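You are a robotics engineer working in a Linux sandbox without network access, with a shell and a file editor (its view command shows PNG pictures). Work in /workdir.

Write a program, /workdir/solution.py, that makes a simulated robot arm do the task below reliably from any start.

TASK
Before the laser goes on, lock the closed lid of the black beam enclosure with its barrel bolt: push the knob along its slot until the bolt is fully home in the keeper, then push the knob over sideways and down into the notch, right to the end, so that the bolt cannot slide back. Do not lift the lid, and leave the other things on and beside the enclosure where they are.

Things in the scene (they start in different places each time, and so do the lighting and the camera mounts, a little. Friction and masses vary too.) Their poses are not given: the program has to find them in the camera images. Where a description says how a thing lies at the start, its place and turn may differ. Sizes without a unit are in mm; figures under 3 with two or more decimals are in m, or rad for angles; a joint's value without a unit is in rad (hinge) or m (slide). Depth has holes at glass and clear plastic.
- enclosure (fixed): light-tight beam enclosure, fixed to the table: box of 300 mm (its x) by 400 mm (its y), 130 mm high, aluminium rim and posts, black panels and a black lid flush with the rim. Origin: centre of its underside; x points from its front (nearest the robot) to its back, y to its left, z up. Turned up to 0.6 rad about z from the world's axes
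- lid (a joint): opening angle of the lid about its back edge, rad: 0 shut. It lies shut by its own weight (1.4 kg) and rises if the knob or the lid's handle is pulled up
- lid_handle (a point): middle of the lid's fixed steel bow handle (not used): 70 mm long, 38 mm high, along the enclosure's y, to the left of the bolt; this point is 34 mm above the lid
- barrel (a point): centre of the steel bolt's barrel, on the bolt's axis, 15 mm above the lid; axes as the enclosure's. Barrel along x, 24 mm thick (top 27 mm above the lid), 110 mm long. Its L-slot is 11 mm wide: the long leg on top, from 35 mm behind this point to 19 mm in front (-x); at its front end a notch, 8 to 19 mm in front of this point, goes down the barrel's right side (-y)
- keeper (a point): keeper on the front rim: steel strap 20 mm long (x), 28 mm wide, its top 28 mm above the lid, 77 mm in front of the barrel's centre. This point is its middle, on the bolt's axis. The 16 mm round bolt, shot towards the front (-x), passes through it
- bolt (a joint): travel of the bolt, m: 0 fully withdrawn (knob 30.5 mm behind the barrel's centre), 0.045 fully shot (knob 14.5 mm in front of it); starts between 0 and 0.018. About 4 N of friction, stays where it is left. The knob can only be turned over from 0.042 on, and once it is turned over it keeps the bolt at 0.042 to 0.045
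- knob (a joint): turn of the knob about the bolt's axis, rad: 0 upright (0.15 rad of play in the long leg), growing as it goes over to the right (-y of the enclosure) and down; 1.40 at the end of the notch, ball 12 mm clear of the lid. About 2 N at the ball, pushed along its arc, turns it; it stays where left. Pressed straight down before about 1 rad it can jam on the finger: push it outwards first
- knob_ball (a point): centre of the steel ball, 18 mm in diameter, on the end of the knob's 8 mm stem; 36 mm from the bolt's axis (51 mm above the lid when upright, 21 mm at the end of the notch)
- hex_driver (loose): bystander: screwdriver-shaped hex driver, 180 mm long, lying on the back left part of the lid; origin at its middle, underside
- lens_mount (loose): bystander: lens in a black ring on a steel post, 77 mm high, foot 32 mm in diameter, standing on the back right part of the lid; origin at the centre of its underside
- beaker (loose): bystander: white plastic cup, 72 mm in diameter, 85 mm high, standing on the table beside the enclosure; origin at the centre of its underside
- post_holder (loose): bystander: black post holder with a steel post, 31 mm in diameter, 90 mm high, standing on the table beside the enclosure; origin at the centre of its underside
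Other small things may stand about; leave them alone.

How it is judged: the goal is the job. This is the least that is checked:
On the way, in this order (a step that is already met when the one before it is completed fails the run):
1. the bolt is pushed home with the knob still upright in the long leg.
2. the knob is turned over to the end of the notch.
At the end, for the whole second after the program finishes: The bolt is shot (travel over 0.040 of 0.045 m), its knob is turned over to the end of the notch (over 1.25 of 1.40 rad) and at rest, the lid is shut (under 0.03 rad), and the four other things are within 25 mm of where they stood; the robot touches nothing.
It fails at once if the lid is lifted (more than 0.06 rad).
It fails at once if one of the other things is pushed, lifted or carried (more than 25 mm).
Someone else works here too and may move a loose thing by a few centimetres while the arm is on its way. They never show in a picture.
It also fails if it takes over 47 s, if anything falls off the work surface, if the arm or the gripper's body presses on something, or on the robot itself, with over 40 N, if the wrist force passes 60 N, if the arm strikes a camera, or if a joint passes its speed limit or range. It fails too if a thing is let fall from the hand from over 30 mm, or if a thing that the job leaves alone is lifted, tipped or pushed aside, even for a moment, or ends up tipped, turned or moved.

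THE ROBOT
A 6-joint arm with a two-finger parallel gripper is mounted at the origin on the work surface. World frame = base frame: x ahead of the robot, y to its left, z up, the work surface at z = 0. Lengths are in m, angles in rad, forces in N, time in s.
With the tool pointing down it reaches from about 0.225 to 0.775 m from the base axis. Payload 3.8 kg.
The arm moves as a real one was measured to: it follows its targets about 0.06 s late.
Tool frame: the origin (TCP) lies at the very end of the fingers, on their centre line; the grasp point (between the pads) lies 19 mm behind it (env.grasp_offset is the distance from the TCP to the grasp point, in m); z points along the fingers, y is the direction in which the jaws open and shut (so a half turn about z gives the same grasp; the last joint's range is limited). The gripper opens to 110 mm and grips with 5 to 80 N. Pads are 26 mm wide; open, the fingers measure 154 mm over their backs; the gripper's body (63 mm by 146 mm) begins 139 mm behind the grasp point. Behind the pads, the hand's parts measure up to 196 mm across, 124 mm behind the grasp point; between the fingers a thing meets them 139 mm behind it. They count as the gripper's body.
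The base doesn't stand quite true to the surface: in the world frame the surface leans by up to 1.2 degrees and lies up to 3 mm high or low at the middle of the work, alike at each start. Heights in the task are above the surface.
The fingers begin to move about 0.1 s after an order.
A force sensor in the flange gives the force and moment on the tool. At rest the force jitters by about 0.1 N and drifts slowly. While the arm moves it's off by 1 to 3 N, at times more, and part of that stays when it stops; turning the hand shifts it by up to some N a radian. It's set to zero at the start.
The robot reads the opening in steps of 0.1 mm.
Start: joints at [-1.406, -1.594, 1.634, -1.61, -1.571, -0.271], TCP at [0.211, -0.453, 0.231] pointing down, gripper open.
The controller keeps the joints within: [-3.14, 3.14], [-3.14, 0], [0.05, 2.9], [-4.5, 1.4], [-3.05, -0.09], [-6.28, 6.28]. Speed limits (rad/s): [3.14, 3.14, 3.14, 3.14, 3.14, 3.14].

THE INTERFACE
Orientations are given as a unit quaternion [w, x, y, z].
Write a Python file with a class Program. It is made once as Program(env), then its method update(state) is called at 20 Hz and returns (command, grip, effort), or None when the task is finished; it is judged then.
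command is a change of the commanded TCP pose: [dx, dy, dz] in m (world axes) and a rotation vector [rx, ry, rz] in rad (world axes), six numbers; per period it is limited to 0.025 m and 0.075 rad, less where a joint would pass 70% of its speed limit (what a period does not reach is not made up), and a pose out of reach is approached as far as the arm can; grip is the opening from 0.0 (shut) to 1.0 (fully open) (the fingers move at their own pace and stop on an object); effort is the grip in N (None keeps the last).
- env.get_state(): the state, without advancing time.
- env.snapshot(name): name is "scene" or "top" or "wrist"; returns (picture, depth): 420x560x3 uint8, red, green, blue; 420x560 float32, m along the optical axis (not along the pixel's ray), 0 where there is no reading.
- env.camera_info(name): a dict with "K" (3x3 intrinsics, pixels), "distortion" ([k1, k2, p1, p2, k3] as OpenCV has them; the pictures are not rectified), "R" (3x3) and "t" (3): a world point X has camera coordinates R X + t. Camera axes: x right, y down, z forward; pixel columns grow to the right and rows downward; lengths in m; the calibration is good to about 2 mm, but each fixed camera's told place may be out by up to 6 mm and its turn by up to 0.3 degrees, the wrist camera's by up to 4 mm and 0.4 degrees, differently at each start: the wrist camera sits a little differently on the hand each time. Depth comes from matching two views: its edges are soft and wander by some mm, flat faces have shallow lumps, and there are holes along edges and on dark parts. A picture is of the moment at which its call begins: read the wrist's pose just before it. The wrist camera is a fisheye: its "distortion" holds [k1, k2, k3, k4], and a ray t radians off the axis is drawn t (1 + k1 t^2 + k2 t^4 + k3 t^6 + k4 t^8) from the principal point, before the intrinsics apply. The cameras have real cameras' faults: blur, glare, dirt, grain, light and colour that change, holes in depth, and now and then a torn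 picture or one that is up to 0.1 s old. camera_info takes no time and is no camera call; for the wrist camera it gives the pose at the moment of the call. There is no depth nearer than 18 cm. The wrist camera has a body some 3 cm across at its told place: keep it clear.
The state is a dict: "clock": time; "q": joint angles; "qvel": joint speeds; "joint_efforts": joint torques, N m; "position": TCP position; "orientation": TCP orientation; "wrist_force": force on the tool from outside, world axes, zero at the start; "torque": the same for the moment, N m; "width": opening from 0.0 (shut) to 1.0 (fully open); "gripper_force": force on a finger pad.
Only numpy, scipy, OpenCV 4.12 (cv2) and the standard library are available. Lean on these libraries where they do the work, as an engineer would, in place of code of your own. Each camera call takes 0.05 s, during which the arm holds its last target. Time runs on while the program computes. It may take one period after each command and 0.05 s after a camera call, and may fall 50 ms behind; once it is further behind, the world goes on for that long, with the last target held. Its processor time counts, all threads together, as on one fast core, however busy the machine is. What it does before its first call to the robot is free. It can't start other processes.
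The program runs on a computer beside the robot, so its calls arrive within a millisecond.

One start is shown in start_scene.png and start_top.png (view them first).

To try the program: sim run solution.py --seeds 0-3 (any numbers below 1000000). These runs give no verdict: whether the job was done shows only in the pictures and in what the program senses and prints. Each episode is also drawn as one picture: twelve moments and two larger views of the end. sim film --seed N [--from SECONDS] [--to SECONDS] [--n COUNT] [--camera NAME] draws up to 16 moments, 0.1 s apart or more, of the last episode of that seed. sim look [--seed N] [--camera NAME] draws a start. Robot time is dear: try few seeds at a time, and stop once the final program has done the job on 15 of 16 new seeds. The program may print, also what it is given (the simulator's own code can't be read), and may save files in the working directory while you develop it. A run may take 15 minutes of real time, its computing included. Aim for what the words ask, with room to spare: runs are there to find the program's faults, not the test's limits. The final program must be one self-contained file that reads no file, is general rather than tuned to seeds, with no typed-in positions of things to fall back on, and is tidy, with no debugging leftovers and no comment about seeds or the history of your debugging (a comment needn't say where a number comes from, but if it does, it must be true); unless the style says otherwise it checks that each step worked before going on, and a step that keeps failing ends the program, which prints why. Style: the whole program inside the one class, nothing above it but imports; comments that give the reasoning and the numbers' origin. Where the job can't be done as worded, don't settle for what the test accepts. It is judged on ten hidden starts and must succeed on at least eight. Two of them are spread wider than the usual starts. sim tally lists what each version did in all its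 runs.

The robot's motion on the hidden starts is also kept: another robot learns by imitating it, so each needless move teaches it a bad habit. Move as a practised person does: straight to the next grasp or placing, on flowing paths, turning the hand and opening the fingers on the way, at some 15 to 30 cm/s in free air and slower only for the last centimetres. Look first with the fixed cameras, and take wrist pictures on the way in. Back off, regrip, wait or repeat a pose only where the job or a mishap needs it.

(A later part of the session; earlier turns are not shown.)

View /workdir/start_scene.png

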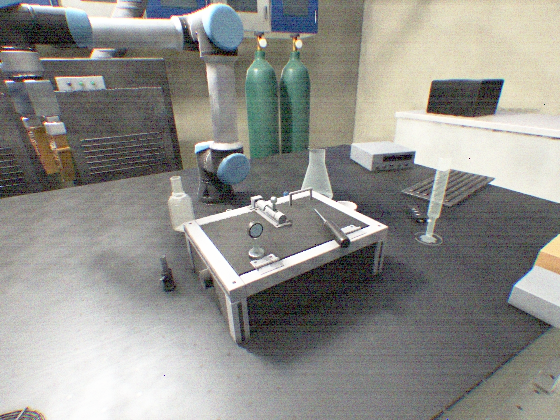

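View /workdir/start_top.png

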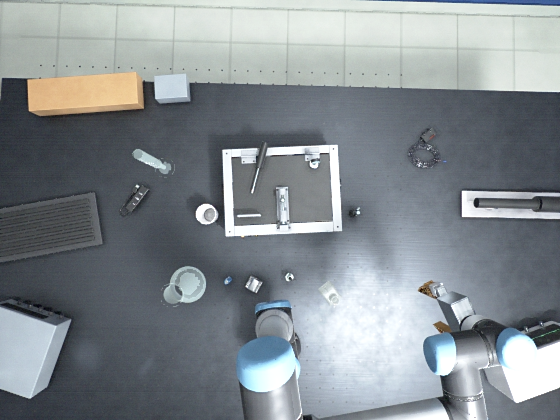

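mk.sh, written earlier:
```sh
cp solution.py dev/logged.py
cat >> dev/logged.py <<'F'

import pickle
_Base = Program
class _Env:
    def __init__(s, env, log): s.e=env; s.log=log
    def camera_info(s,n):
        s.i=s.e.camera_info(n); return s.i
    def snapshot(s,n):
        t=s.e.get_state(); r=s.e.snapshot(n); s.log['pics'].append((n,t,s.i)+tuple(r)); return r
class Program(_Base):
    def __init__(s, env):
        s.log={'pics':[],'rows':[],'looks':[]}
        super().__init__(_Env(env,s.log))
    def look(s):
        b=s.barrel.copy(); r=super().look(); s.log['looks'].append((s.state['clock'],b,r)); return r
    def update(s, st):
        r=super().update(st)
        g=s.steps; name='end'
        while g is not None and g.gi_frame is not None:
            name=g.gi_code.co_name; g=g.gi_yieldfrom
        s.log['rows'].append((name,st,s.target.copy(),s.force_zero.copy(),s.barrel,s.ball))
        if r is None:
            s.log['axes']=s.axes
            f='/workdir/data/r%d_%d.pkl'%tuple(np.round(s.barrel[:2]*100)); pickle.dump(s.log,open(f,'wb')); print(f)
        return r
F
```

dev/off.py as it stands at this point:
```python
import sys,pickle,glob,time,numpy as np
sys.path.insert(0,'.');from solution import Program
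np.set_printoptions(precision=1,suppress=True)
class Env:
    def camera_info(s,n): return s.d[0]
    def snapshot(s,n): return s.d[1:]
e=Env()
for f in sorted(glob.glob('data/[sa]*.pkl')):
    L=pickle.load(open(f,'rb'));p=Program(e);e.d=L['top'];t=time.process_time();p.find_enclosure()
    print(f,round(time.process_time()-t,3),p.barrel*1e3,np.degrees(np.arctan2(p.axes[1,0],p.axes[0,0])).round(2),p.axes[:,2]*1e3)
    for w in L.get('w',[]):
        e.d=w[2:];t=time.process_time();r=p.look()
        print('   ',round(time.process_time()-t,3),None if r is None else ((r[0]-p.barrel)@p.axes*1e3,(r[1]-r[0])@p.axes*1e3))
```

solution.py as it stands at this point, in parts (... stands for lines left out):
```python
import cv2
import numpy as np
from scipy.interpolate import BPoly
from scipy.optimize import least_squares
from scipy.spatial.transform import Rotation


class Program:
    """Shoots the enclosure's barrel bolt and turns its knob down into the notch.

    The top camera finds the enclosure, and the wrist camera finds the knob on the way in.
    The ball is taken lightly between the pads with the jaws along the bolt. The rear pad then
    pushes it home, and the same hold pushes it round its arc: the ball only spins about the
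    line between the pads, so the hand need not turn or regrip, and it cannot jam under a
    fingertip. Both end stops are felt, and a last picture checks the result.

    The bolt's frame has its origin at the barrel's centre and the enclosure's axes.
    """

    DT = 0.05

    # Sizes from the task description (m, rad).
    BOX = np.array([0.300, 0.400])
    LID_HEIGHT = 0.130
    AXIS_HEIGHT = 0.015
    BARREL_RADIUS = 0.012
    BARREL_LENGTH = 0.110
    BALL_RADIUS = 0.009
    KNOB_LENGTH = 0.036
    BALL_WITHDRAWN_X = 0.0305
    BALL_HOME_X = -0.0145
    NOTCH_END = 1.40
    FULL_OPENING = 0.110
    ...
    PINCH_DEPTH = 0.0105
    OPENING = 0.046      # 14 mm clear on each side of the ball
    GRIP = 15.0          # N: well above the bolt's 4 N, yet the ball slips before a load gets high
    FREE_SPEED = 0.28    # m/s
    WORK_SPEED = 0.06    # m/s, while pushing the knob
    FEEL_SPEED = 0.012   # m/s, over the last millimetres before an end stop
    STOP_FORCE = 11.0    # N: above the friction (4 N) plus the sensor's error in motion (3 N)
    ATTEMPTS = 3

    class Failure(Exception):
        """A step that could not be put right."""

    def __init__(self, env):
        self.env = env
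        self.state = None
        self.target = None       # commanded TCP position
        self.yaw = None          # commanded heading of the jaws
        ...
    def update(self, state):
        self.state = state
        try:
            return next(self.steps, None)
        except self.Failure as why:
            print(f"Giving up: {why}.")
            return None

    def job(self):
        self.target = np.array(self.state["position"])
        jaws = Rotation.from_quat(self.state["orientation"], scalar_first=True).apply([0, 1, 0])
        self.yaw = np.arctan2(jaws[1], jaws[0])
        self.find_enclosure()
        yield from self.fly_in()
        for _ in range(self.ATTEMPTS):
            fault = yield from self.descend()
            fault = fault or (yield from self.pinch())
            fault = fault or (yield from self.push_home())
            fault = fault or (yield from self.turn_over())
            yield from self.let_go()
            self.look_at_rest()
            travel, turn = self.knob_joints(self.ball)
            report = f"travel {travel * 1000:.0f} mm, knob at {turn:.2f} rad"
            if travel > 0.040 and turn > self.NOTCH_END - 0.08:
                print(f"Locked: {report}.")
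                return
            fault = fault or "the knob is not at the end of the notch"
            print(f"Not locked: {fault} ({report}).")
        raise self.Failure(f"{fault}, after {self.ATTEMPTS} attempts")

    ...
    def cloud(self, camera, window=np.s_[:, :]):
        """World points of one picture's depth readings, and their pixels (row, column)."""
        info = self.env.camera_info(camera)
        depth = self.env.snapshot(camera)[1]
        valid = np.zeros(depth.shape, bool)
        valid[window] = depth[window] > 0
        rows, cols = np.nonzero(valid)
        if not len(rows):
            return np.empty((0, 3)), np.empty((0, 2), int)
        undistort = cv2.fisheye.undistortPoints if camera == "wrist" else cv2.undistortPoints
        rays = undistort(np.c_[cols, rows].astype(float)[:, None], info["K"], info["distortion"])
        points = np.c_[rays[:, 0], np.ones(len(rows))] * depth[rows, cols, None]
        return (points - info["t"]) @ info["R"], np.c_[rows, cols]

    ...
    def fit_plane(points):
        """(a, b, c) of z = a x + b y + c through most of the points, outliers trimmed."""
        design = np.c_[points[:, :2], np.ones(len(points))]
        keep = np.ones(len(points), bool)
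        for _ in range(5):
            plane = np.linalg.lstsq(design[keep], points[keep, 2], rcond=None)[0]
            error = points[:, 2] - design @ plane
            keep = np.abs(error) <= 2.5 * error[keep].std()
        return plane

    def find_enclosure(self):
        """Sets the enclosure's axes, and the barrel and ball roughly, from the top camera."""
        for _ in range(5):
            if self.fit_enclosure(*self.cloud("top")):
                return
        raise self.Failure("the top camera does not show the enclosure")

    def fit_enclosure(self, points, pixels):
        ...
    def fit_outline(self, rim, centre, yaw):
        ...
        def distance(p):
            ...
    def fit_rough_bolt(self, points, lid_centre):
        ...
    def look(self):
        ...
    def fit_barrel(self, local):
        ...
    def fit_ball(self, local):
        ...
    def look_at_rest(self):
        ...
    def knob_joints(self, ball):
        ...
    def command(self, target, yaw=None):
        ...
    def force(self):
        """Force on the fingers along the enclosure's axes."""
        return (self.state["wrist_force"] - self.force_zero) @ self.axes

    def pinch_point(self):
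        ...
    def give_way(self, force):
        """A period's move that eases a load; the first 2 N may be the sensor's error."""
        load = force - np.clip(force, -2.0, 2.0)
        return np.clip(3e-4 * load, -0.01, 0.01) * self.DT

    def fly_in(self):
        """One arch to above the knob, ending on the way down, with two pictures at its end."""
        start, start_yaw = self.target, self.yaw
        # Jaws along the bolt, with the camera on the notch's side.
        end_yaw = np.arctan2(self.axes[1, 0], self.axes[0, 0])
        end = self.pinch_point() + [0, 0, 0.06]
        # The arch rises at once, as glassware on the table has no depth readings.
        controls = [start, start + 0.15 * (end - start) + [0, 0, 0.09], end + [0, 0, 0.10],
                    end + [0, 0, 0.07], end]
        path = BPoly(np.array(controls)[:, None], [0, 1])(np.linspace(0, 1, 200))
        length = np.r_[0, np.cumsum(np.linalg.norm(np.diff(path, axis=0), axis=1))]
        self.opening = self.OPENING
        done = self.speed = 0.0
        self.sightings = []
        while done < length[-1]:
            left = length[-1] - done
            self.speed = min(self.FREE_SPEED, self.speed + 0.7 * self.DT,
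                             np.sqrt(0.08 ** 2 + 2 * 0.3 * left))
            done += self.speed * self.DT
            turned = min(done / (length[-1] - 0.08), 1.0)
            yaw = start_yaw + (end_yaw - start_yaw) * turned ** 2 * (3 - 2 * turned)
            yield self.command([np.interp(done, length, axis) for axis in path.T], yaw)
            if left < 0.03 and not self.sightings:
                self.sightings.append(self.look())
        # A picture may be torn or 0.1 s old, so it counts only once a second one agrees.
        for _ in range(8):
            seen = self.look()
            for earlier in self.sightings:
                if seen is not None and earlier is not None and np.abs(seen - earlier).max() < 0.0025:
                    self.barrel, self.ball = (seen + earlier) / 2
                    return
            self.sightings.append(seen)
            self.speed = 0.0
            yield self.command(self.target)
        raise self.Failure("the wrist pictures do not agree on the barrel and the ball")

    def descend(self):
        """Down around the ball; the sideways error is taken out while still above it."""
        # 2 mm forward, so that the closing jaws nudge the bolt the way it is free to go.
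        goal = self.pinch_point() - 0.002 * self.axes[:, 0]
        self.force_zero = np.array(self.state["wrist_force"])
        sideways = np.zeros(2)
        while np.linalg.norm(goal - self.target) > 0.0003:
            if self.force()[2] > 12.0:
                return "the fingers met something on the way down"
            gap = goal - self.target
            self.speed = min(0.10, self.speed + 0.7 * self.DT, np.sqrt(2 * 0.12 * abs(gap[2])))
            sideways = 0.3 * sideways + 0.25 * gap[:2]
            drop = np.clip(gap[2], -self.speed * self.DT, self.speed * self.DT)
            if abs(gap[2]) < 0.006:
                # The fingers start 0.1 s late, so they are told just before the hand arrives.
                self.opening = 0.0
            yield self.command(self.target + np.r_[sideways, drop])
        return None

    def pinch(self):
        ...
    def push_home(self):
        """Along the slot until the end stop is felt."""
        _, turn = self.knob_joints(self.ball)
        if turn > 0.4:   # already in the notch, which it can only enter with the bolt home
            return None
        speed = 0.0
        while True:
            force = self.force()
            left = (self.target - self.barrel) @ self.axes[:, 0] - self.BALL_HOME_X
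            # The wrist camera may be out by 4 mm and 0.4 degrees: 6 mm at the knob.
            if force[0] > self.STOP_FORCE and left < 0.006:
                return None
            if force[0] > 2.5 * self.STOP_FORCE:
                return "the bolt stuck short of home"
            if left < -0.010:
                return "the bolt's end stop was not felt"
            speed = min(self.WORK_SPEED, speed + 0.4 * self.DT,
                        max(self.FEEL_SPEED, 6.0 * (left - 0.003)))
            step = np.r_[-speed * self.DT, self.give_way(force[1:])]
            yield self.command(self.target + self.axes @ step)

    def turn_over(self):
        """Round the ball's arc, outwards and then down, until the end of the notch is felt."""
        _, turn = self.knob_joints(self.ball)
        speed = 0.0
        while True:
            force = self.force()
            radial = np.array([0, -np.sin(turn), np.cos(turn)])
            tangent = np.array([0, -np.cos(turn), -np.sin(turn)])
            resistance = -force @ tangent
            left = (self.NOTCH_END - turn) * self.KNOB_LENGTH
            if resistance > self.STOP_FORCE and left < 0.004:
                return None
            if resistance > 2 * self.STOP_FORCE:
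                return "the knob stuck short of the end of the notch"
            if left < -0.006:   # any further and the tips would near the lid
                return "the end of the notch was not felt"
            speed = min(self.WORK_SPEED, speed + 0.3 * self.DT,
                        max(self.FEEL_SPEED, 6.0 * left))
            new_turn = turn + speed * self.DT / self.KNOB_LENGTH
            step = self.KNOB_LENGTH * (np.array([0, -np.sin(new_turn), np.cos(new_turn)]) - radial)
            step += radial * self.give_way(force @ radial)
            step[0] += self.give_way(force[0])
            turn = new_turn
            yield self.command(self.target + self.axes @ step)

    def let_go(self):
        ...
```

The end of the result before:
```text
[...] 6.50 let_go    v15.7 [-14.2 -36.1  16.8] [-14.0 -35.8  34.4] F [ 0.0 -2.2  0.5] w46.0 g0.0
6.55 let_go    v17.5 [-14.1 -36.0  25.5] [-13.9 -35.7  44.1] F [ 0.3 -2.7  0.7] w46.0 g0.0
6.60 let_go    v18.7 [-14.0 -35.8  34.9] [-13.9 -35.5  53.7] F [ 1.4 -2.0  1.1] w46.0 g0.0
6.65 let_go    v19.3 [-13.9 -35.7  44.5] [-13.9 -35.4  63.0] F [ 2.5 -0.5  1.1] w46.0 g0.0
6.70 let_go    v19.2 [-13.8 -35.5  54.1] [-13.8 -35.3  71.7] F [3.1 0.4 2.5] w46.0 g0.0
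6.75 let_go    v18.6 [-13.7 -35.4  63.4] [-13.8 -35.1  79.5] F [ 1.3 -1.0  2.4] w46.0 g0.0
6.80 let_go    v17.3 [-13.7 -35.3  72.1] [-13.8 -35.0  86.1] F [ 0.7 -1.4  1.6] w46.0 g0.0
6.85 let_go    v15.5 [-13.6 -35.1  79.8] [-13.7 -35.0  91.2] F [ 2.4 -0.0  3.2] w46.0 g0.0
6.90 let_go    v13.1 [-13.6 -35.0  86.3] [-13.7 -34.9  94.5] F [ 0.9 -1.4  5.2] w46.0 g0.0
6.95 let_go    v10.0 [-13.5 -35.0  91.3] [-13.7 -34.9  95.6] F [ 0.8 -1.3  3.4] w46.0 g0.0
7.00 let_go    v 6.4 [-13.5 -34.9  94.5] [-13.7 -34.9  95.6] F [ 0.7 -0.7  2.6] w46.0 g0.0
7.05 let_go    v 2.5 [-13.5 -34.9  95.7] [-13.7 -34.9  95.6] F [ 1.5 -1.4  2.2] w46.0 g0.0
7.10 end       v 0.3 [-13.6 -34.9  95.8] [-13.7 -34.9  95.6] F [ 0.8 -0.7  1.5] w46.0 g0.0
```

```bash
cd /workdir; sim film --seed 0 --from 3.0 --to 7.2 --n 12 --camera wrist; cat > dev/pv.py <<'E'
import sys,pickle,cv2,numpy as np
o=[]
for f in sys.argv[1:]:
    L=pickle.load(open(f,'rb'));n,t,i,im,z=L['pics'][-1]
    h=cv2.applyColorMap(np.clip((z-0.18)/0.24*255,0,255).astype('uint8'),cv2.COLORMAP_TURBO);h[z==0]=0
    o.append(np.hstack([cv2.resize(a[150:290,185:385],None,fx=3,fy=3,interpolation=cv2.INTER_CUBIC) for a in (im[...,::-1],h)]))
cv2.imwrite('pics/pv.png',np.vstack(o))
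E
python3 dev/pv.py data/r*.pkl
```

View /workdir/pics/pv.png

View /workdir/pics/film_12_0.png

```text
picture: /workdir/pics/part_0_0.png
```

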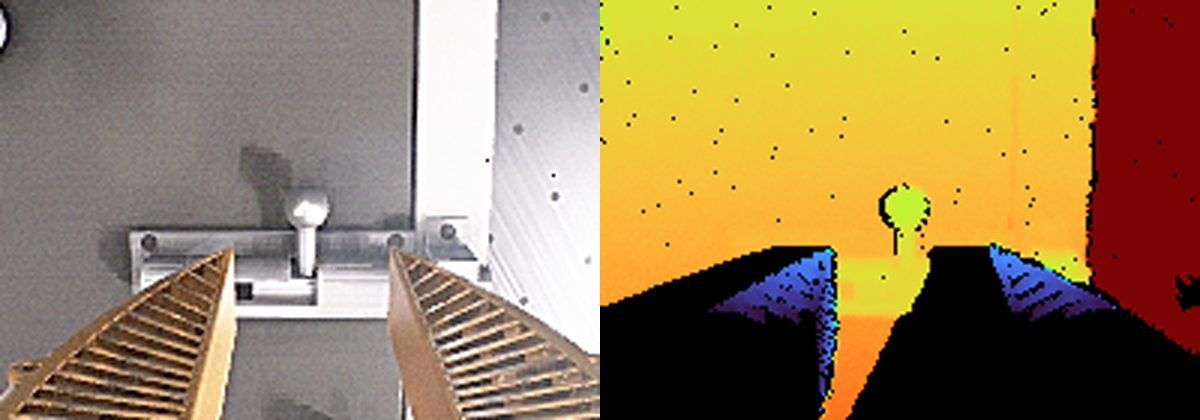

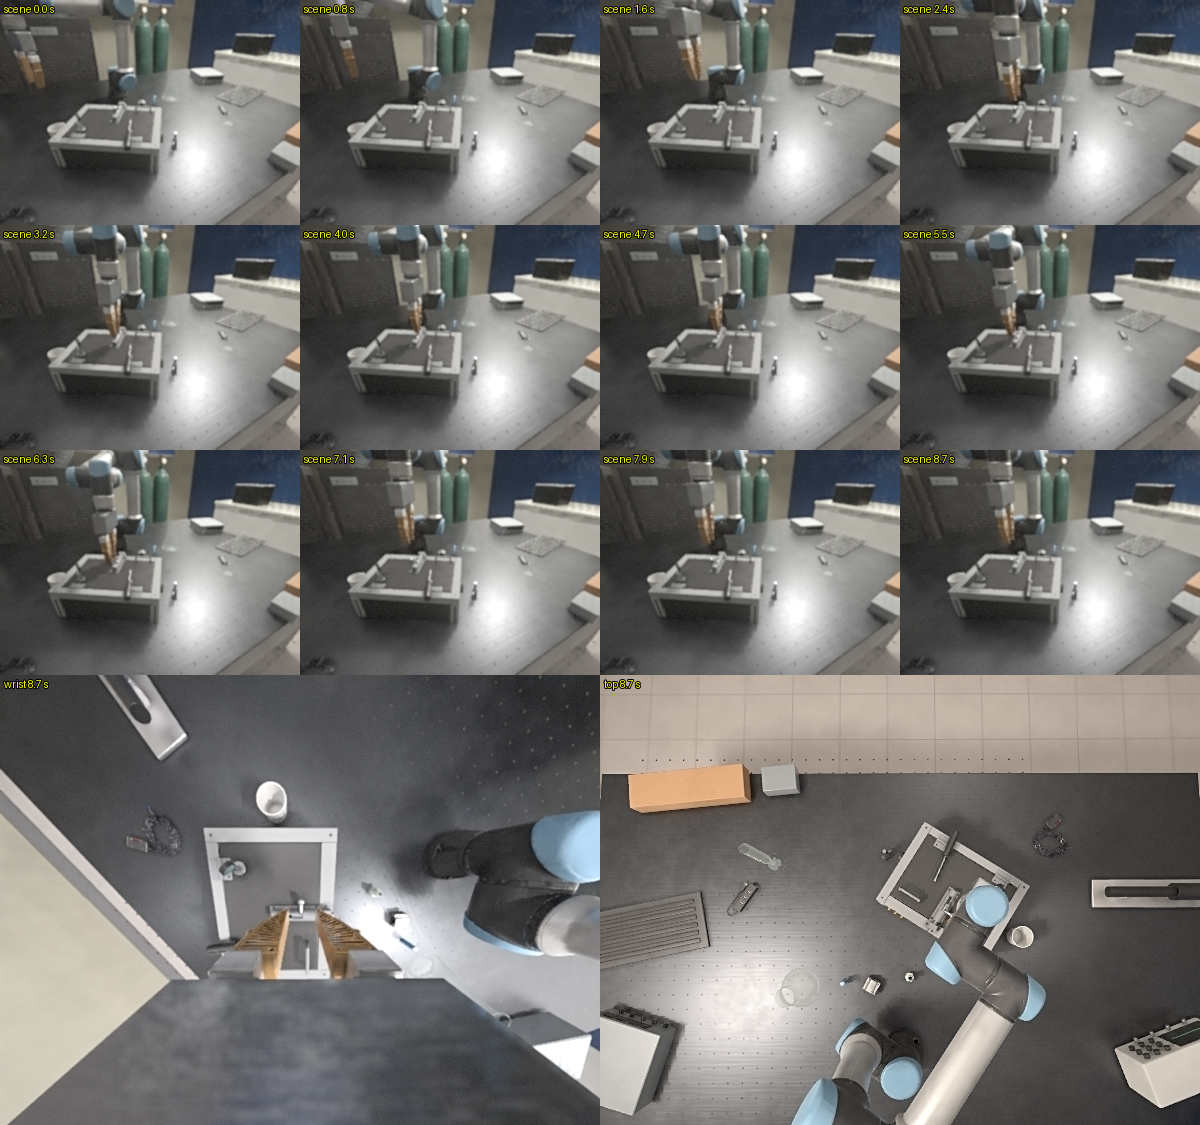

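```bash
cd /workdir; cat > solution.py <<'E'
import cv2
import numpy as np
from scipy.interpolate import BPoly
from scipy.optimize import least_squares
from scipy.spatial.transform import Rotation


class Program:
    """Shoots the enclosure's barrel bolt and turns its knob down into the notch.

    The top camera finds the enclosure, and the wrist camera finds the knob on the way in.
    The ball is taken lightly between the pads with the jaws along the bolt. The rear pad then
    pushes it home, and the same hold pushes it round its arc: the ball only spins about the
    line between the pads, so the hand need not turn or regrip, and the ball cannot jam under
    a fingertip. Both end stops are felt, and a last picture checks the result.

    The bolt's frame has its origin at the barrel's centre and the enclosure's axes.
    Each moving step is a generator of commands that returns None, or what went wrong.
    """

    DT = 0.05

    # Sizes from the task description (m, rad).
    BOX = np.array([0.300, 0.400])
    LID_HEIGHT = 0.130
    AXIS_HEIGHT = 0.015
    BARREL_RADIUS = 0.012
    BARREL_BACK_X = 0.055
    KEEPER_X = -0.077
    KEEPER_FRONT_X = -0.087
    BALL_RADIUS = 0.009
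    KNOB_LENGTH = 0.036
    BALL_WITHDRAWN_X = 0.0305
    BALL_HOME_X = -0.0145
    NOTCH_END = 1.40
    FULL_OPENING = 0.110

    # The tips reach this far below the ball's centre. At the end of the notch that centre is
    # 21 mm above the lid, so half of that leaves the same room for error either way.
    PINCH_DEPTH = 0.0105
    CAMERA_ERROR = 0.006   # the wrist camera's 4 mm, and its 0.4 degrees at 0.3 m
    OPENING = 0.046        # 14 mm clear on each side of the ball
    GRIP = 15.0            # N: a light hold, yet well above the bolt's 4 N of friction
    JAM_FORCE = 24.0       # N: far above any friction here, and far below the wrist's 60 N
    FREE_SPEED = 0.28      # m/s
    WORK_SPEED = 0.06      # m/s, while pushing the knob
    FEEL_SPEED = 0.012     # m/s, at an end stop, where the force then rises some 4 N a period
    ATTEMPTS = 3

    class Failure(Exception):
        """A step that could not be put right."""

    def __init__(self, env):
        self.env = env
        self.state = None
        self.target = None       # commanded TCP position
        self.yaw = None          # commanded heading of the jaws
        self.speed = 0.0         # commanded speed, carried from the arch into the descent
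        self.opening = self.OPENING
        self.force_zero = np.zeros(3)
        self.axes = None         # the enclosure's axes, as columns
        self.barrel = None       # the barrel's centre
        self.ball = None         # the ball's centre, as last seen
        self.steps = self.job()

    def update(self, state):
        self.state = state
        try:
            return next(self.steps, None)
        except self.Failure as why:
            print(f"Giving up: {why}.")
            return None

    def job(self):
        self.target = np.array(self.state["position"])
        jaws = Rotation.from_quat(self.state["orientation"], scalar_first=True).apply([0, 1, 0])
        self.yaw = np.arctan2(jaws[1], jaws[0])
        self.find_enclosure()
        yield from self.fly_in()
        for _ in range(self.ATTEMPTS):
            fault = yield from self.descend()
            fault = fault or (yield from self.pinch())
            fault = fault or (yield from self.push_home())
            fault = fault or (yield from self.turn_over())
            yield from self.let_go(over_axis=fault is not None)
            self.find_ball()
            travel, turn = self.knob_joints()
            report = f"travel {travel * 1000:.0f} mm, knob at {turn:.2f} rad"
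            # The picture is good to a millimetre or two, and 0.06 rad is 2 mm at the ball.
            if travel > 0.040 and turn > self.NOTCH_END - 0.06:
                print(f"Locked: {report}.")
                return
            fault = fault or "the knob is not at the end of the notch"
            print(f"Not locked: {fault} ({report}).")
        raise self.Failure(f"{fault}, after {self.ATTEMPTS} attempts")

    # ------------------------------------------------------------------ seeing

    def cloud(self, camera, window=np.s_[:, :]):
        """World points of one picture's depth readings, and their pixels (row, column)."""
        info = self.env.camera_info(camera)
        depth = self.env.snapshot(camera)[1]
        valid = np.zeros(depth.shape, bool)
        valid[window] = depth[window] > 0
        rows, cols = np.nonzero(valid)
        if not len(rows):
            return np.empty((0, 3)), np.empty((0, 2), int)
        undistort = cv2.fisheye.undistortPoints if camera == "wrist" else cv2.undistortPoints
        rays = undistort(np.c_[cols, rows].astype(float)[:, None], info["K"], info["distortion"])
        points = np.c_[rays[:, 0], np.ones(len(rows))] * depth[rows, cols, None]
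        return (points - info["t"]) @ info["R"], np.c_[rows, cols]

    @staticmethod
    def fit_plane(points):
        """(a, b, c) of z = a x + b y + c through most of the points, outliers trimmed."""
        design = np.c_[points[:, :2], np.ones(len(points))]
        keep = np.ones(len(points), bool)
        for _ in range(5):
            plane = np.linalg.lstsq(design[keep], points[keep, 2], rcond=None)[0]
            error = points[:, 2] - design @ plane
            keep = np.abs(error) <= 2.5 * error[keep].std()
        return plane

    def find_enclosure(self):
        """Sets the enclosure's axes, and the barrel and ball roughly, from the top camera."""
        for _ in range(5):
            for points, on_edge in self.raised_blobs(*self.cloud("top")):
                lid = self.fit_lid(points, on_edge)
                if lid is None:
                    continue
                centre, axes = lid
                across = self.fit_ridge((points - centre) @ axes)
                if across is None:
                    continue
                # The keeper stands on the middle of the front rim, which measures 30 mm across.
                along = -self.BOX[0] / 2 + 0.015 - self.KEEPER_X
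                self.axes = axes
                self.barrel = centre + axes @ [along, across, self.AXIS_HEIGHT]
                # The travel starts at 0 to 18 mm: aim at the middle until the wrist camera sees it.
                self.ball = self.barrel + axes @ [self.BALL_WITHDRAWN_X - 0.009, 0, self.KNOB_LENGTH]
                return
        raise self.Failure("the top camera does not show the enclosure and its bolt")

    def raised_blobs(self, points, pixels):
        """The large things at about the lid's height: their points, and which are on the edge."""
        # The band takes in the lid with all that is on it, whatever the table's lean,
        # and leaves out the things beside it (90 mm high at most).
        raised = (points[:, 2] > self.LID_HEIGHT - 0.025) & (points[:, 2] < self.LID_HEIGHT + 0.1)
        points, where = points[raised], tuple(pixels[raised].T)
        mask = np.zeros((420, 560), np.uint8)
        mask[where] = 1
        mask = cv2.morphologyEx(mask, cv2.MORPH_CLOSE, np.ones((5, 5)))
        # Filling each outline bridges depth holes on the black lid.
        for outline in cv2.findContours(mask, cv2.RETR_EXTERNAL, cv2.CHAIN_APPROX_SIMPLE)[0]:
            if cv2.contourArea(outline) < 2500:   # the lid covers some 10000 pixels
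                continue
            blob = cv2.fillPoly(np.zeros_like(mask), [outline], 1)
            inside = blob[where] > 0
            yield points[inside], cv2.erode(blob, np.ones((5, 5)))[where][inside] == 0

    def fit_lid(self, points, on_edge):
        """The centre and axes of the enclosure's top, or None if the blob is another thing."""
        plane = self.fit_plane(points[::5])
        flat = np.abs(points[:, 2] - points[:, :2] @ plane[:2] - plane[2]) < 0.012
        if flat.sum() < 2000:
            return None
        centre, size, degrees = cv2.minAreaRect(points[flat, :2].astype(np.float32))
        if np.abs(np.sort(size) - self.BOX).max() > 0.05:
            return None
        # x is along the short side and points away from the robot.
        yaw = np.radians((degrees + 90 * (size[0] > size[1]) + 90) % 180 - 90)
        edge = points[on_edge & flat, :2]

        # Depth edges wander, so a rectangle (x, y, yaw, inset) is fitted to the whole edge.
        def distance(p):
            c, s = np.cos(p[2]), np.sin(p[2])
            return (np.abs((edge - p[:2]) @ [[c, -s], [s, c]]) - self.BOX / 2).max(axis=1) + p[3]

        fit = least_squares(distance, [*centre, yaw, 0.0], loss="soft_l1", f_scale=0.003)
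        if np.median(np.abs(fit.fun)) > 0.005:
            return None
        x, y, yaw, _ = fit.x
        heading = np.array([np.cos(yaw), np.sin(yaw)])
        back, up = np.r_[heading, plane[:2] @ heading], np.r_[-plane[:2], 1.0]
        axes = np.c_[back, np.cross(up, back), up]
        return np.array([x, y, plane @ [x, y, 1]]), axes / np.linalg.norm(axes, axis=0)

    def fit_ridge(self, local):
        """The y of the barrel: the one ridge on the lid's front half that runs along x."""
        across = local[(local[:, 0] < 0) & (local[:, 2] > 0.015) & (local[:, 2] < 0.065), 1]
        if not len(across):
            return None
        neighbours = np.abs(across[:, None] - across) < self.BARREL_RADIUS + 0.003
        ridge = across[neighbours[neighbours.sum(axis=1).argmax()]]
        # The barrel and keeper cover some 250 pixels, such a strip of the handle under 50.
        return ridge.mean() if len(ridge) > 100 else None

    def bolt_points(self):
        """One wrist picture's points in the bolt's frame, levelled on the lid it shows.

        Also returns how much higher than expected that lid lies. None if it shows no lid.
        """
        # With the hand over the knob, the bolt lies in the middle of the picture.
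        points, _ = self.cloud("wrist", np.s_[140:270, 180:420])
        local = (points - self.barrel) @ self.axes
        local = local[(np.abs(local[:, :2]) < [0.11, 0.065]).all(axis=1) & (local[:, 2] < 0.06)]
        lid = local[np.abs(local[:, 2] + self.AXIS_HEIGHT) < 0.02, 2]
        if len(lid) < 3000:   # of some 15000
            return None
        # The middle of the densest half, so that the bolt's own parts do not draw it upwards.
        lid, half = np.sort(lid), len(lid) // 2
        rise = lid[np.argmin(lid[half:] - lid[:-half]) + half // 2] + self.AXIS_HEIGHT
        return local - [0, 0, rise], rise

    def fit_barrel(self, local):
        """The barrel's centre among the bolt's points, or None."""
        top = local[(local[:, 2] > 0.004) & (local[:, 2] < self.BARREL_RADIUS + 0.003)
                    & (np.abs(local[:, 0]) < 0.05) & (np.abs(local[:, 1]) < 0.028)]
        if len(top) < 300:
            return None
        across = least_squares(lambda p: np.hypot(top[:, 1] - p[0], top[:, 2]) - self.BARREL_RADIUS,
                               [np.median(top[:, 1])], loss="cauchy", f_scale=0.0007).x[0]
        # Along the axis all is high from the keeper's front to the barrel's back and low beyond,
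        # so a window of that length is slid to where it holds most high and fewest low points.
        x, _, z = local[np.abs(local[:, 1] - across) < 0.008].T
        shifts = np.arange(-0.025, 0.025, 0.0005)
        inside = ((x > shifts[:, None] + self.KEEPER_FRONT_X)
                  & (x < shifts[:, None] + self.BARREL_BACK_X))
        score = inside @ np.where(z > 0, 1.0, -1.0)
        best = shifts[score >= score.max() - 3]
        if score.max() < 500 or np.ptp(best) > 0.008:   # a good picture scores 1000 or more
            return None
        return np.array([best.mean(), across, 0.0])

    def fit_ball(self, local):
        """The ball's centre in the bolt's frame, anywhere along the slot or the notch, or None."""
        x, y, z = local.T
        ring = np.abs(np.hypot(y, z) - self.KNOB_LENGTH - 0.002) < self.BALL_RADIUS
        along = (x > self.BALL_HOME_X - 0.012) & (x < self.BALL_WITHDRAWN_X + 0.012)
        cap = local[ring & along & (z > 0) & (y < 0.016)]
        if len(cap) < 40:   # the ball covers 100 to 250 pixels
            return None
        guess = np.median(cap, axis=0) - [0, 0, 0.7 * self.BALL_RADIUS]
        fit = least_squares(lambda p: np.linalg.norm(cap - p, axis=1) - self.BALL_RADIUS,
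                            guess, loss="cauchy", f_scale=0.0007)
        on_sphere = (np.abs(fit.fun) < 0.0015).sum()
        if on_sphere < 40 or abs(np.hypot(*fit.x[1:]) - self.KNOB_LENGTH) > 0.004:
            return None
        return fit.x

    def look(self):
        """World rows (barrel, ball) from one wrist picture; NaN if it does not show both."""
        seen = self.bolt_points()
        if seen is not None:
            local, rise = seen
            barrel = self.fit_barrel(local)
            ball = None if barrel is None else self.fit_ball(local - barrel)
            if ball is not None:
                offsets = np.array([barrel, barrel + ball]) + [0, 0, rise]
                return self.barrel + offsets @ self.axes.T
        return np.full((2, 3), np.nan)

    def find_ball(self):
        """Updates the ball alone: the barrel is known by now, and the fingers may hide it."""
        for _ in range(6):
            seen = self.bolt_points()
            ball = None if seen is None else self.fit_ball(seen[0])
            if ball is not None:
                self.ball = self.barrel + self.axes @ ball
                return
        raise self.Failure("the wrist camera does not show where the ball has ended up")

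    def knob_joints(self):
        """The bolt's travel and the knob's turn, as last seen."""
        x, y, z = (self.ball - self.barrel) @ self.axes
        return self.BALL_WITHDRAWN_X - x, np.arctan2(-y, z)

    # ------------------------------------------------------------------ feeling

    def force(self):
        """Force on the fingers along the enclosure's axes."""
        return (self.state["wrist_force"] - self.force_zero) @ self.axes

    def width(self):
        return self.state["width"] * self.FULL_OPENING

    def give_way(self, force):
        """A period's move that eases a load; the first 2 N may be the sensor's error.

        The held ball is some 15 N/mm stiff and the loop lags 0.1 s, so this gain does not ring.
        """
        load = force - np.clip(force, -2.0, 2.0)
        return np.clip(3e-4 * load, -0.01, 0.01) * self.DT

    @staticmethod
    def stop_felt(resistances):
        """Friction and the sensor's offset vary, so a stop is a 5 N rise on the running drag."""
        return resistances[-1] > np.clip(np.median(resistances) + 5.0, 10.0, 17.0)

    # ------------------------------------------------------------------ moving

    def command(self, target, yaw=None):
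        yaw = self.yaw if yaw is None else yaw
        change = np.r_[target - self.target, 0.0, 0.0, yaw - self.yaw]
        self.target, self.yaw = np.array(target), yaw
        return change, self.opening / self.FULL_OPENING, self.GRIP

    @staticmethod
    def ease(share):
        return share ** 2 * (3 - 2 * share)

    def fly_in(self):
        """One arch that ends on the way down to the knob, with two pictures near its end."""
        start, start_yaw = self.target, self.yaw
        # Jaws along the bolt, with the camera on the notch's side.
        end_yaw = np.arctan2(self.axes[1, 0], self.axes[0, 0])
        # Any lower and the fingers would begin to hide the barrel.
        end = self.ball + [0, 0, 0.04]
        # The arch rises at once, as glassware on the table has no depth readings.
        controls = [start, start + 0.15 * (end - start) + [0, 0, 0.09], end + [0, 0, 0.11],
                    end + [0, 0, 0.08], end]
        path = BPoly(np.array(controls)[:, None], [0, 1])(np.linspace(0, 1, 200))
        length = np.r_[0, np.cumsum(np.linalg.norm(np.diff(path, axis=0), axis=1))]
        left, sightings = length[-1], []
        while left > 0.01:
            self.speed = min(self.FREE_SPEED, self.speed + 0.7 * self.DT,
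                             np.sqrt(0.07 ** 2 + 2 * 0.3 * left))
            left -= self.speed * self.DT
            done = length[-1] - left
            turned = self.ease(min(done / (length[-1] - 0.08), 1.0))
            yield self.command([np.interp(done, length, axis) for axis in path.T],
                               start_yaw + (end_yaw - start_yaw) * turned)
            if left < 0.04 and not sightings:
                sightings.append(self.look())
        # A picture may be torn or 0.1 s old, so it counts only once a second one agrees.
        for _ in range(10):
            seen = self.look()
            for earlier in reversed(sightings):
                if np.abs(seen - earlier).max() < 0.0025:
                    self.barrel, self.ball = (seen + earlier) / 2
                    return
            sightings.append(seen)
            self.speed = 0.0
        raise self.Failure("the wrist pictures do not agree on the barrel and the ball")

    def descend(self):
        """Down around the ball; the sideways error is taken out while still above it."""
        # 2 mm forward, so that the closing jaws nudge the bolt the way it is free to go.
        goal = self.ball - [0, 0, self.PINCH_DEPTH] - 0.002 * self.axes[:, 0]
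        self.force_zero = np.array(self.state["wrist_force"])
        sideways = np.zeros(2)
        while np.linalg.norm(goal - self.target) > 0.0003:
            if self.force()[2] > self.JAM_FORCE / 2:
                return "the fingers met something on the way down"
            gap = goal - self.target
            self.speed = min(0.11, self.speed + 0.7 * self.DT, np.sqrt(2 * 0.18 * abs(gap[2])))
            sideways = 0.3 * sideways + 0.25 * gap[:2]
            drop = np.clip(gap[2], -self.speed * self.DT, self.speed * self.DT)
            if abs(gap[2]) < 0.003:
                # The fingers start 0.1 s late, so they are told just before the hand arrives.
                self.opening = 0.0
            yield self.command(self.target + np.r_[sideways, drop])
        return None

    def pinch(self):
        """Waits for the jaws to stop, and checks that it is the ball they stopped on."""
        self.opening = 0.0
        last = np.inf
        for _ in range(30):
            if self.width() > 2 * self.BALL_RADIUS + 0.010:   # not touching yet
                self.force_zero = np.array(self.state["wrist_force"])
            elif last - self.width() < 0.0004 or self.state["gripper_force"] > 0.9 * self.GRIP:
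                break
            last = self.width()
            yield self.command(self.target)
        # The fingers give a little: on the 18 mm ball they read 14 mm. The stem is 10 mm thinner.
        if not 0.010 < self.width() < 0.021:
            return f"the jaws stopped at {self.width() * 1000:.0f} mm, not on the ball"
        return None

    def push_home(self):
        """Along the slot until the end stop is felt."""
        if self.knob_joints()[1] > 0.4:   # in the notch, which it only enters with the bolt home
            return None
        speed, resistances = 0.0, []
        while True:
            force = self.force()
            resistances.append(force[0])
            left = (self.target - self.barrel) @ self.axes[:, 0] - self.BALL_HOME_X
            if left < self.CAMERA_ERROR and self.stop_felt(resistances):
                return None
            if force[0] > self.JAM_FORCE:
                return "the bolt stuck short of home"
            if left < -2 * self.CAMERA_ERROR:
                return "the bolt's end stop was not felt"
            speed = min(self.WORK_SPEED, speed + 0.4 * self.DT,
                        max(self.FEEL_SPEED, 6.0 * (left - 0.001)))
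            step = np.r_[-speed * self.DT, self.give_way(force[1:])]
            yield self.command(self.target + self.axes @ step)

    def turn_over(self):
        """Round the ball's arc, outwards and then down, until the end of the notch is felt.

        The arc starts from where the ball is held, so the camera's error does not enter it.
        """
        _, turn = self.knob_joints()
        speed, resistances = 0.0, []
        while True:
            force = self.force()
            radial = np.array([0, -np.sin(turn), np.cos(turn)])
            resistances.append(force @ [0, np.cos(turn), np.sin(turn)])
            left = (self.NOTCH_END - turn) * self.KNOB_LENGTH
            if left < 0.002 and self.stop_felt(resistances):
                return None
            if resistances[-1] > self.JAM_FORCE:
                return "the knob stuck short of the end of the notch"
            if left < -0.008:   # any further and the tips would come down on the lid
                return "the end of the notch was not felt"
            speed = min(self.WORK_SPEED, speed + 0.3 * self.DT,
                        max(self.FEEL_SPEED, 6.0 * (left + 0.002)))
            turn += speed * self.DT / self.KNOB_LENGTH
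            step = self.KNOB_LENGTH * (np.array([0, -np.sin(turn), np.cos(turn)]) - radial)
            step += radial * self.give_way(force @ radial)
            # Easing off the end stop frees the stem; the bolt's friction keeps it home.
            step[0] += self.give_way(force[0])
            yield self.command(self.target + self.axes @ step)

    def let_go(self, over_axis):
        """Opens and rises clear; after a fault, to over the axis, where nothing hides the ball."""
        self.opening = self.OPENING
        for _ in range(20):
            if self.width() > 2 * self.BALL_RADIUS + 0.004:
                break
            yield self.command(self.target)
        else:
            # Rising with the knob still held could lift the lid.
            raise self.Failure("the jaws do not open")
        start = self.target
        rise = np.array([0, 0, self.barrel[2] + self.KNOB_LENGTH + 0.05 - start[2]])
        aside = self.axes[:, 1] * ((self.barrel - start) @ self.axes[:, 1]) * over_axis
        for share in self.ease(np.linspace(0, 1, 16)[1:]):
            yield self.command(start + rise * share + aside * share ** 2)
        self.speed = 0.0
E
cat >> dev/off.py <<'E'
for f in sorted(glob.glob('data/r*.pkl')):
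    L=pickle.load(open(f,'rb'));p=Program(e);print(f)
    for n,t,i,im,z in L['pics']:
        e.d=(i,im,z)
        if n=='top': p.find_enclosure();continue
        if t['clock']<4:
            r=p.look();print('  ',t['clock'],(r[0]-p.barrel)@p.axes*1e3,(r[1]-r[0])@p.axes*1e3);last=r
        else:
            p.barrel=last[0];p.find_ball();print('  end',np.array(p.knob_joints())*[1000,100],(p.ball-p.barrel)@p.axes*1e3)
E
sed 's/        if score.max() < 500/        print("     score",score.max(),np.ptp(best))\n&/; s/        return ridge.mean()/        print("     ridge",len(ridge))\n&/; s/        if len(lid) < 3000/        print("     lid",len(lid))\n&/;s/        x, y, yaw, _ = fit.x/        print("     edge",np.median(abs(fit.fun)))\n&/' solution.py > dev/solution.py; sed -i "s/sys.path.insert(0,'.')/sys.path.insert(0,sys.argv[1])/" dev/off.py; OMP_NUM_THREADS=1 python3 dev/off.py dev
```

```text
     edge 0.002341791745952714
     ridge 250
data/a548.pkl 0.066 [ 497.6 -134.1  143.2] -32.48 [-11.1 -10.4 999.9]
     lid 8230
     score 828.0 0.0005000000000000004
    0.012 (array([ 3.3, -1.4,  0.7]), array([27.9, -0.7, 35.4]))
     lid 9308
     score 1164.0 0.0010000000000000009
    0.012 (array([ 3. , -1.8,  0.7]), array([27.8, -0.7, 35.8]))
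     lid 10301
     score 1427.0 0.0030000000000000027
    0.013 (array([ 3.5, -1.7,  0.6]), array([27.8, -1. , 35.8]))
     edge 0.0021340836970913336
     ridge 228
data/a576.pkl 0.051 [516.9 136.7 138.4] 9.68 [-10.5 -15.9 999.8]
     lid 7977
     score 868.0 0.0015000000000000013
    0.012 (array([ 9.8, -5.1,  7.2]), array([25.6,  0. , 36. ]))
     lid 9193
     score 1192.0 0.0020000000000000018
    0.012 (array([10.5, -5.3,  7.2]), array([25.1, -0.2, 36.1]))
     lid 10148
     score 1479.0 0.0015000000000000013
    0.013 (array([ 9.8, -5.2,  7.3]), array([25.6, -0.3, 35.6]))
     edge 0.0022262381310231456
     ridge 243
data/a584.pkl 0.039 [529.2 -62.3 148.1] -29.21 [-16.3 -10.2 999.8]
     lid 9240
     score 899.0 0.0
    0.008 (array([-0. , -1.6, -6. ]), array([21.4, -1.6, 35.8]))
     lid 10748
     score 1135.0 0.0030000000000000027
    0.008 (array([ 0.5, -1.5, -5.9]), array([21.3, -1.3, 35.6]))
     lid 11913
     score 1438.0 0.0030000000000000027
    0.009 (array([ 1.5, -1.4, -5.8]), array([20.3, -1.2, 35.8]))
     edge 0.0021340836970913336
     ridge 228
data/s0.pkl 0.037 [516.9 136.7 138.4] 9.68 [-10.5 -15.9 999.8]
     edge 0.002341791745952714
     ridge 250
data/s1.pkl 0.037 [ 497.6 -134.1  143.2] -32.48 [-11.1 -10.4 999.9]
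     edge 0.0022262381310231456
     ridge 243
data/s2.pkl 0.04 [529.2 -62.3 148.1] -29.21 [-16.3 -10.2 999.8]
     edge 0.0021485707052528993
     ridge 250
data/s3.pkl 0.055 [ 492.  -119.1  145.7] 17.69 [-11.6  -7.2 999.9]
     edge 0.002636832204136831
     ridge 261
data/s4.pkl 0.045 [504.7 -29.7 135.9] -34.9 [ -9.8  -9.2 999.9]
     edge 0.002294725459481563
     ridge 245
data/s5.pkl 0.044 [515.1 194.  142.5] -20.14 [-13.1 -11.7 999.8]
     edge 0.0020411092591646283
     ridge 257
data/s6.pkl 0.044 [518.2 124.4 145.5] -0.36 [-19.5 -11.8 999.7]
     edge 0.0019827900776162657
     ridge 257
data/s7.pkl 0.045 [ 513.7 -149.5  148.1] -0.64 [-14.3  -6.9 999.9]
data/r50_-14.pkl
     edge 0.002341791745952714
     ridge 250
     lid 9183
     score 1101.0 0.0020000000000000018
   2.05 [ 4.  -1.6  0.6] [27.2 -0.6 35.8]
     lid 9846
     score 1296.0 0.0015000000000000013
   2.3 [ 3.3 -1.7  0.6] [28.1 -1.  35.9]
     lid 6641
  end [ 45.5 141.7] [-15.  -36.5   5.6]
     lid 6685
  end [ 45.1 142. ] [-14.6 -36.2   5.5]
     lid 6674
  end [ 45.4 141.4] [-14.9 -35.9   5.7]
     lid 6678
  end [ 44.9 141.4] [-14.4 -36.3   5.7]
     lid 6679
  end [ 45.2 140.9] [-14.7 -35.9   5.9]
     lid 6676
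  end [ 45.3 141.6] [-14.8 -36.1   5.6]
```

```bash
cd /workdir; sed -i 's/if len(lid) < 3000:   # of some 15000/if len(lid) < 2000:   # a good picture has 6000 or more/; s/if score.max() < 500 or np.ptp(best) > 0.008:   # a good picture scores 1000 or more/if score.max() < 400 or np.ptp(best) > 0.008:   # a good picture scores 800 or more/; s/# The barrel and keeper cover some 250 pixels, such a strip of the handle under 50./# The barrel and keeper cover some 250 pixels, far more than such a strip of the handle./' solution.py
cat > dev/sum.py <<'E'
import sys,pickle,glob,numpy as np
np.set_printoptions(precision=1,suppress=True,linewidth=190,floatmode='fixed')
for f in sorted(glob.glob('data/r*.pkl')):
    L=pickle.load(open(f,'rb'));A=L['axes'];R=L['rows']
    ph=lambda n:[r for r in R if r[0]==n]
    if not ph('turn_over'): print(f,'NO TURN');continue
    B,ball=ph('pinch')[0][4:6];F=lambda n:np.array([(r[1]['wrist_force']-r[3])@A for r in ph(n)]);P=lambda r:(r[1]['position']-B)@A*1e3
    lk=[l[2] for l in L['looks']]
    print(f,'yaw %.2f'%np.arctan2(A[1,0],A[0,0]),'looks',len(lk),'nan',sum(np.isnan(l).any() for l in lk),'d %.1f'%(1e3*abs(lk[0]-lk[1]).max()),'pics',len(L['pics']),'rough',(B-L['looks'][0][1])@A*1e3,'ball',(ball-B)@A*1e3,'w %.1f'%(ph('turn_over')[0][1]['width']*110))
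    print('     slide med',np.median(F('push_home'),0),'minFz %.1f maxFz %.1f'%(F('push_home')[:,2].min(),F('push_home')[:,2].max()),'home',P(ph('turn_over')[0]),'turn med',np.median(F('turn_over'),0),'max',abs(F('turn_over')).max(0),'end',P(ph('let_go')[0]),'Fz %.1f'%F('let_go')[:,2].max(),'final',(R[-1][5]-B)@A*1e3)
E
rm data/r*.pkl; sh dev/mk.sh; sim run dev/logged.py --seeds 1-4; python3 dev/sum.py; python3 dev/pv.py data/r*.pkl
```

View /workdir/pics/pv.png

```text
seed 1: ran (8.95 s)
  peaks (forces smoothed over 0.04 s; joint_speed as a share of its limit): {'wrist_N': 15.61, 'joint_speed': 0.28}
  printed:
    Locked: travel 46 mm, knob at 1.41 rad.
    /workdir/data/r53_13.pkl
seed 2: ran (7.95 s)
  peaks (forces smoothed over 0.04 s; joint_speed as a share of its limit): {'wrist_N': 13.09, 'joint_speed': 0.45}
  printed:
    Locked: travel 45 mm, knob at 1.40 rad.
    /workdir/data/r53_-6.pkl
seed 3: ran (7.85 s)
  peaks (forces smoothed over 0.04 s; joint_speed as a share of its limit): {'wrist_N': 13.44, 'joint_speed': 0.23}
  printed:
    Locked: travel 45 mm, knob at 1.42 rad.
    /workdir/data/r50_-11.pkl
seed 4: ran (7.95 s)
  peaks (forces smoothed over 0.04 s; joint_speed as a share of its limit): {'wrist_N': 14.46, 'joint_speed': 0.48}
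  printed:
    Locked: travel 45 mm, knob at 1.42 rad.
    /workdir/data/r51_-3.pkl
seed 1 drawn, picture: /workdir/pics/film_16_1.png
seed 2 drawn, picture: /workdir/pics/film_16_2.png
seed 3 drawn, picture: /workdir/pics/film_16_3.png
seed 4 drawn, picture: /workdir/pics/film_16_4.png
4 run
data/r50_-11.pkl yaw 0.31 looks 2 nan 0 d 0.8 pics 4 rough [ 6.9  3.5 -1.0] ball [12.4  0.8 35.8] w 14.1
     slide med [ 4.5 -0.3 -2.1] minFz -3.3 maxFz -1.1 home [-16.5   0.8  25.4] turn med [4.9 0.8 3.1] max [12.0  4.8  7.9] end [-15.8 -36.3  -6.7] Fz 14.0 final [-14.6 -35.6   5.5]
data/r51_-3.pkl yaw -0.61 looks 2 nan 0 d 0.4 pics 4 rough [9.0 0.1 5.2] ball [13.0 -1.1 35.6] w 14.2
     slide med [ 4.1 -0.8 -2.4] minFz -4.7 maxFz -1.0 home [-15.7  -1.4  25.2] turn med [ 5.0 -0.1  3.2] max [14.0  3.8  9.1] end [-14.6 -36.4  -7.4] Fz 13.7 final [-14.8 -36.0   5.6]
data/r53_-6.pkl yaw -0.51 looks 2 nan 0 d 0.3 pics 4 rough [ 0.4 -1.5 -6.0] ball [20.9 -1.7 35.8] w 14.1
     slide med [ 4.4  0.5 -1.7] minFz -3.5 maxFz -0.5 home [-14.3  -1.9  25.7] turn med [3.2 0.3 2.9] max [11.8  4.1  8.4] end [-13.7 -36.3  -6.4] Fz 13.8 final [-14.7 -35.7   6.1]
data/r53_13.pkl yaw 0.17 looks 2 nan 0 d 0.7 pics 4 rough [10.6 -5.3  7.2] ball [24.6 -0.1 35.9] w 14.2
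     slide med [ 4.4 -0.9 -1.4] minFz -3.6 maxFz 1.0 home [-19.4  -0.3  25.8] turn med [ 4.6 -0.3  4.1] max [14.9  3.6  6.0] end [-18.6 -36.5  -6.0] Fz 14.0 final [-15.5 -35.7   5.7]
```

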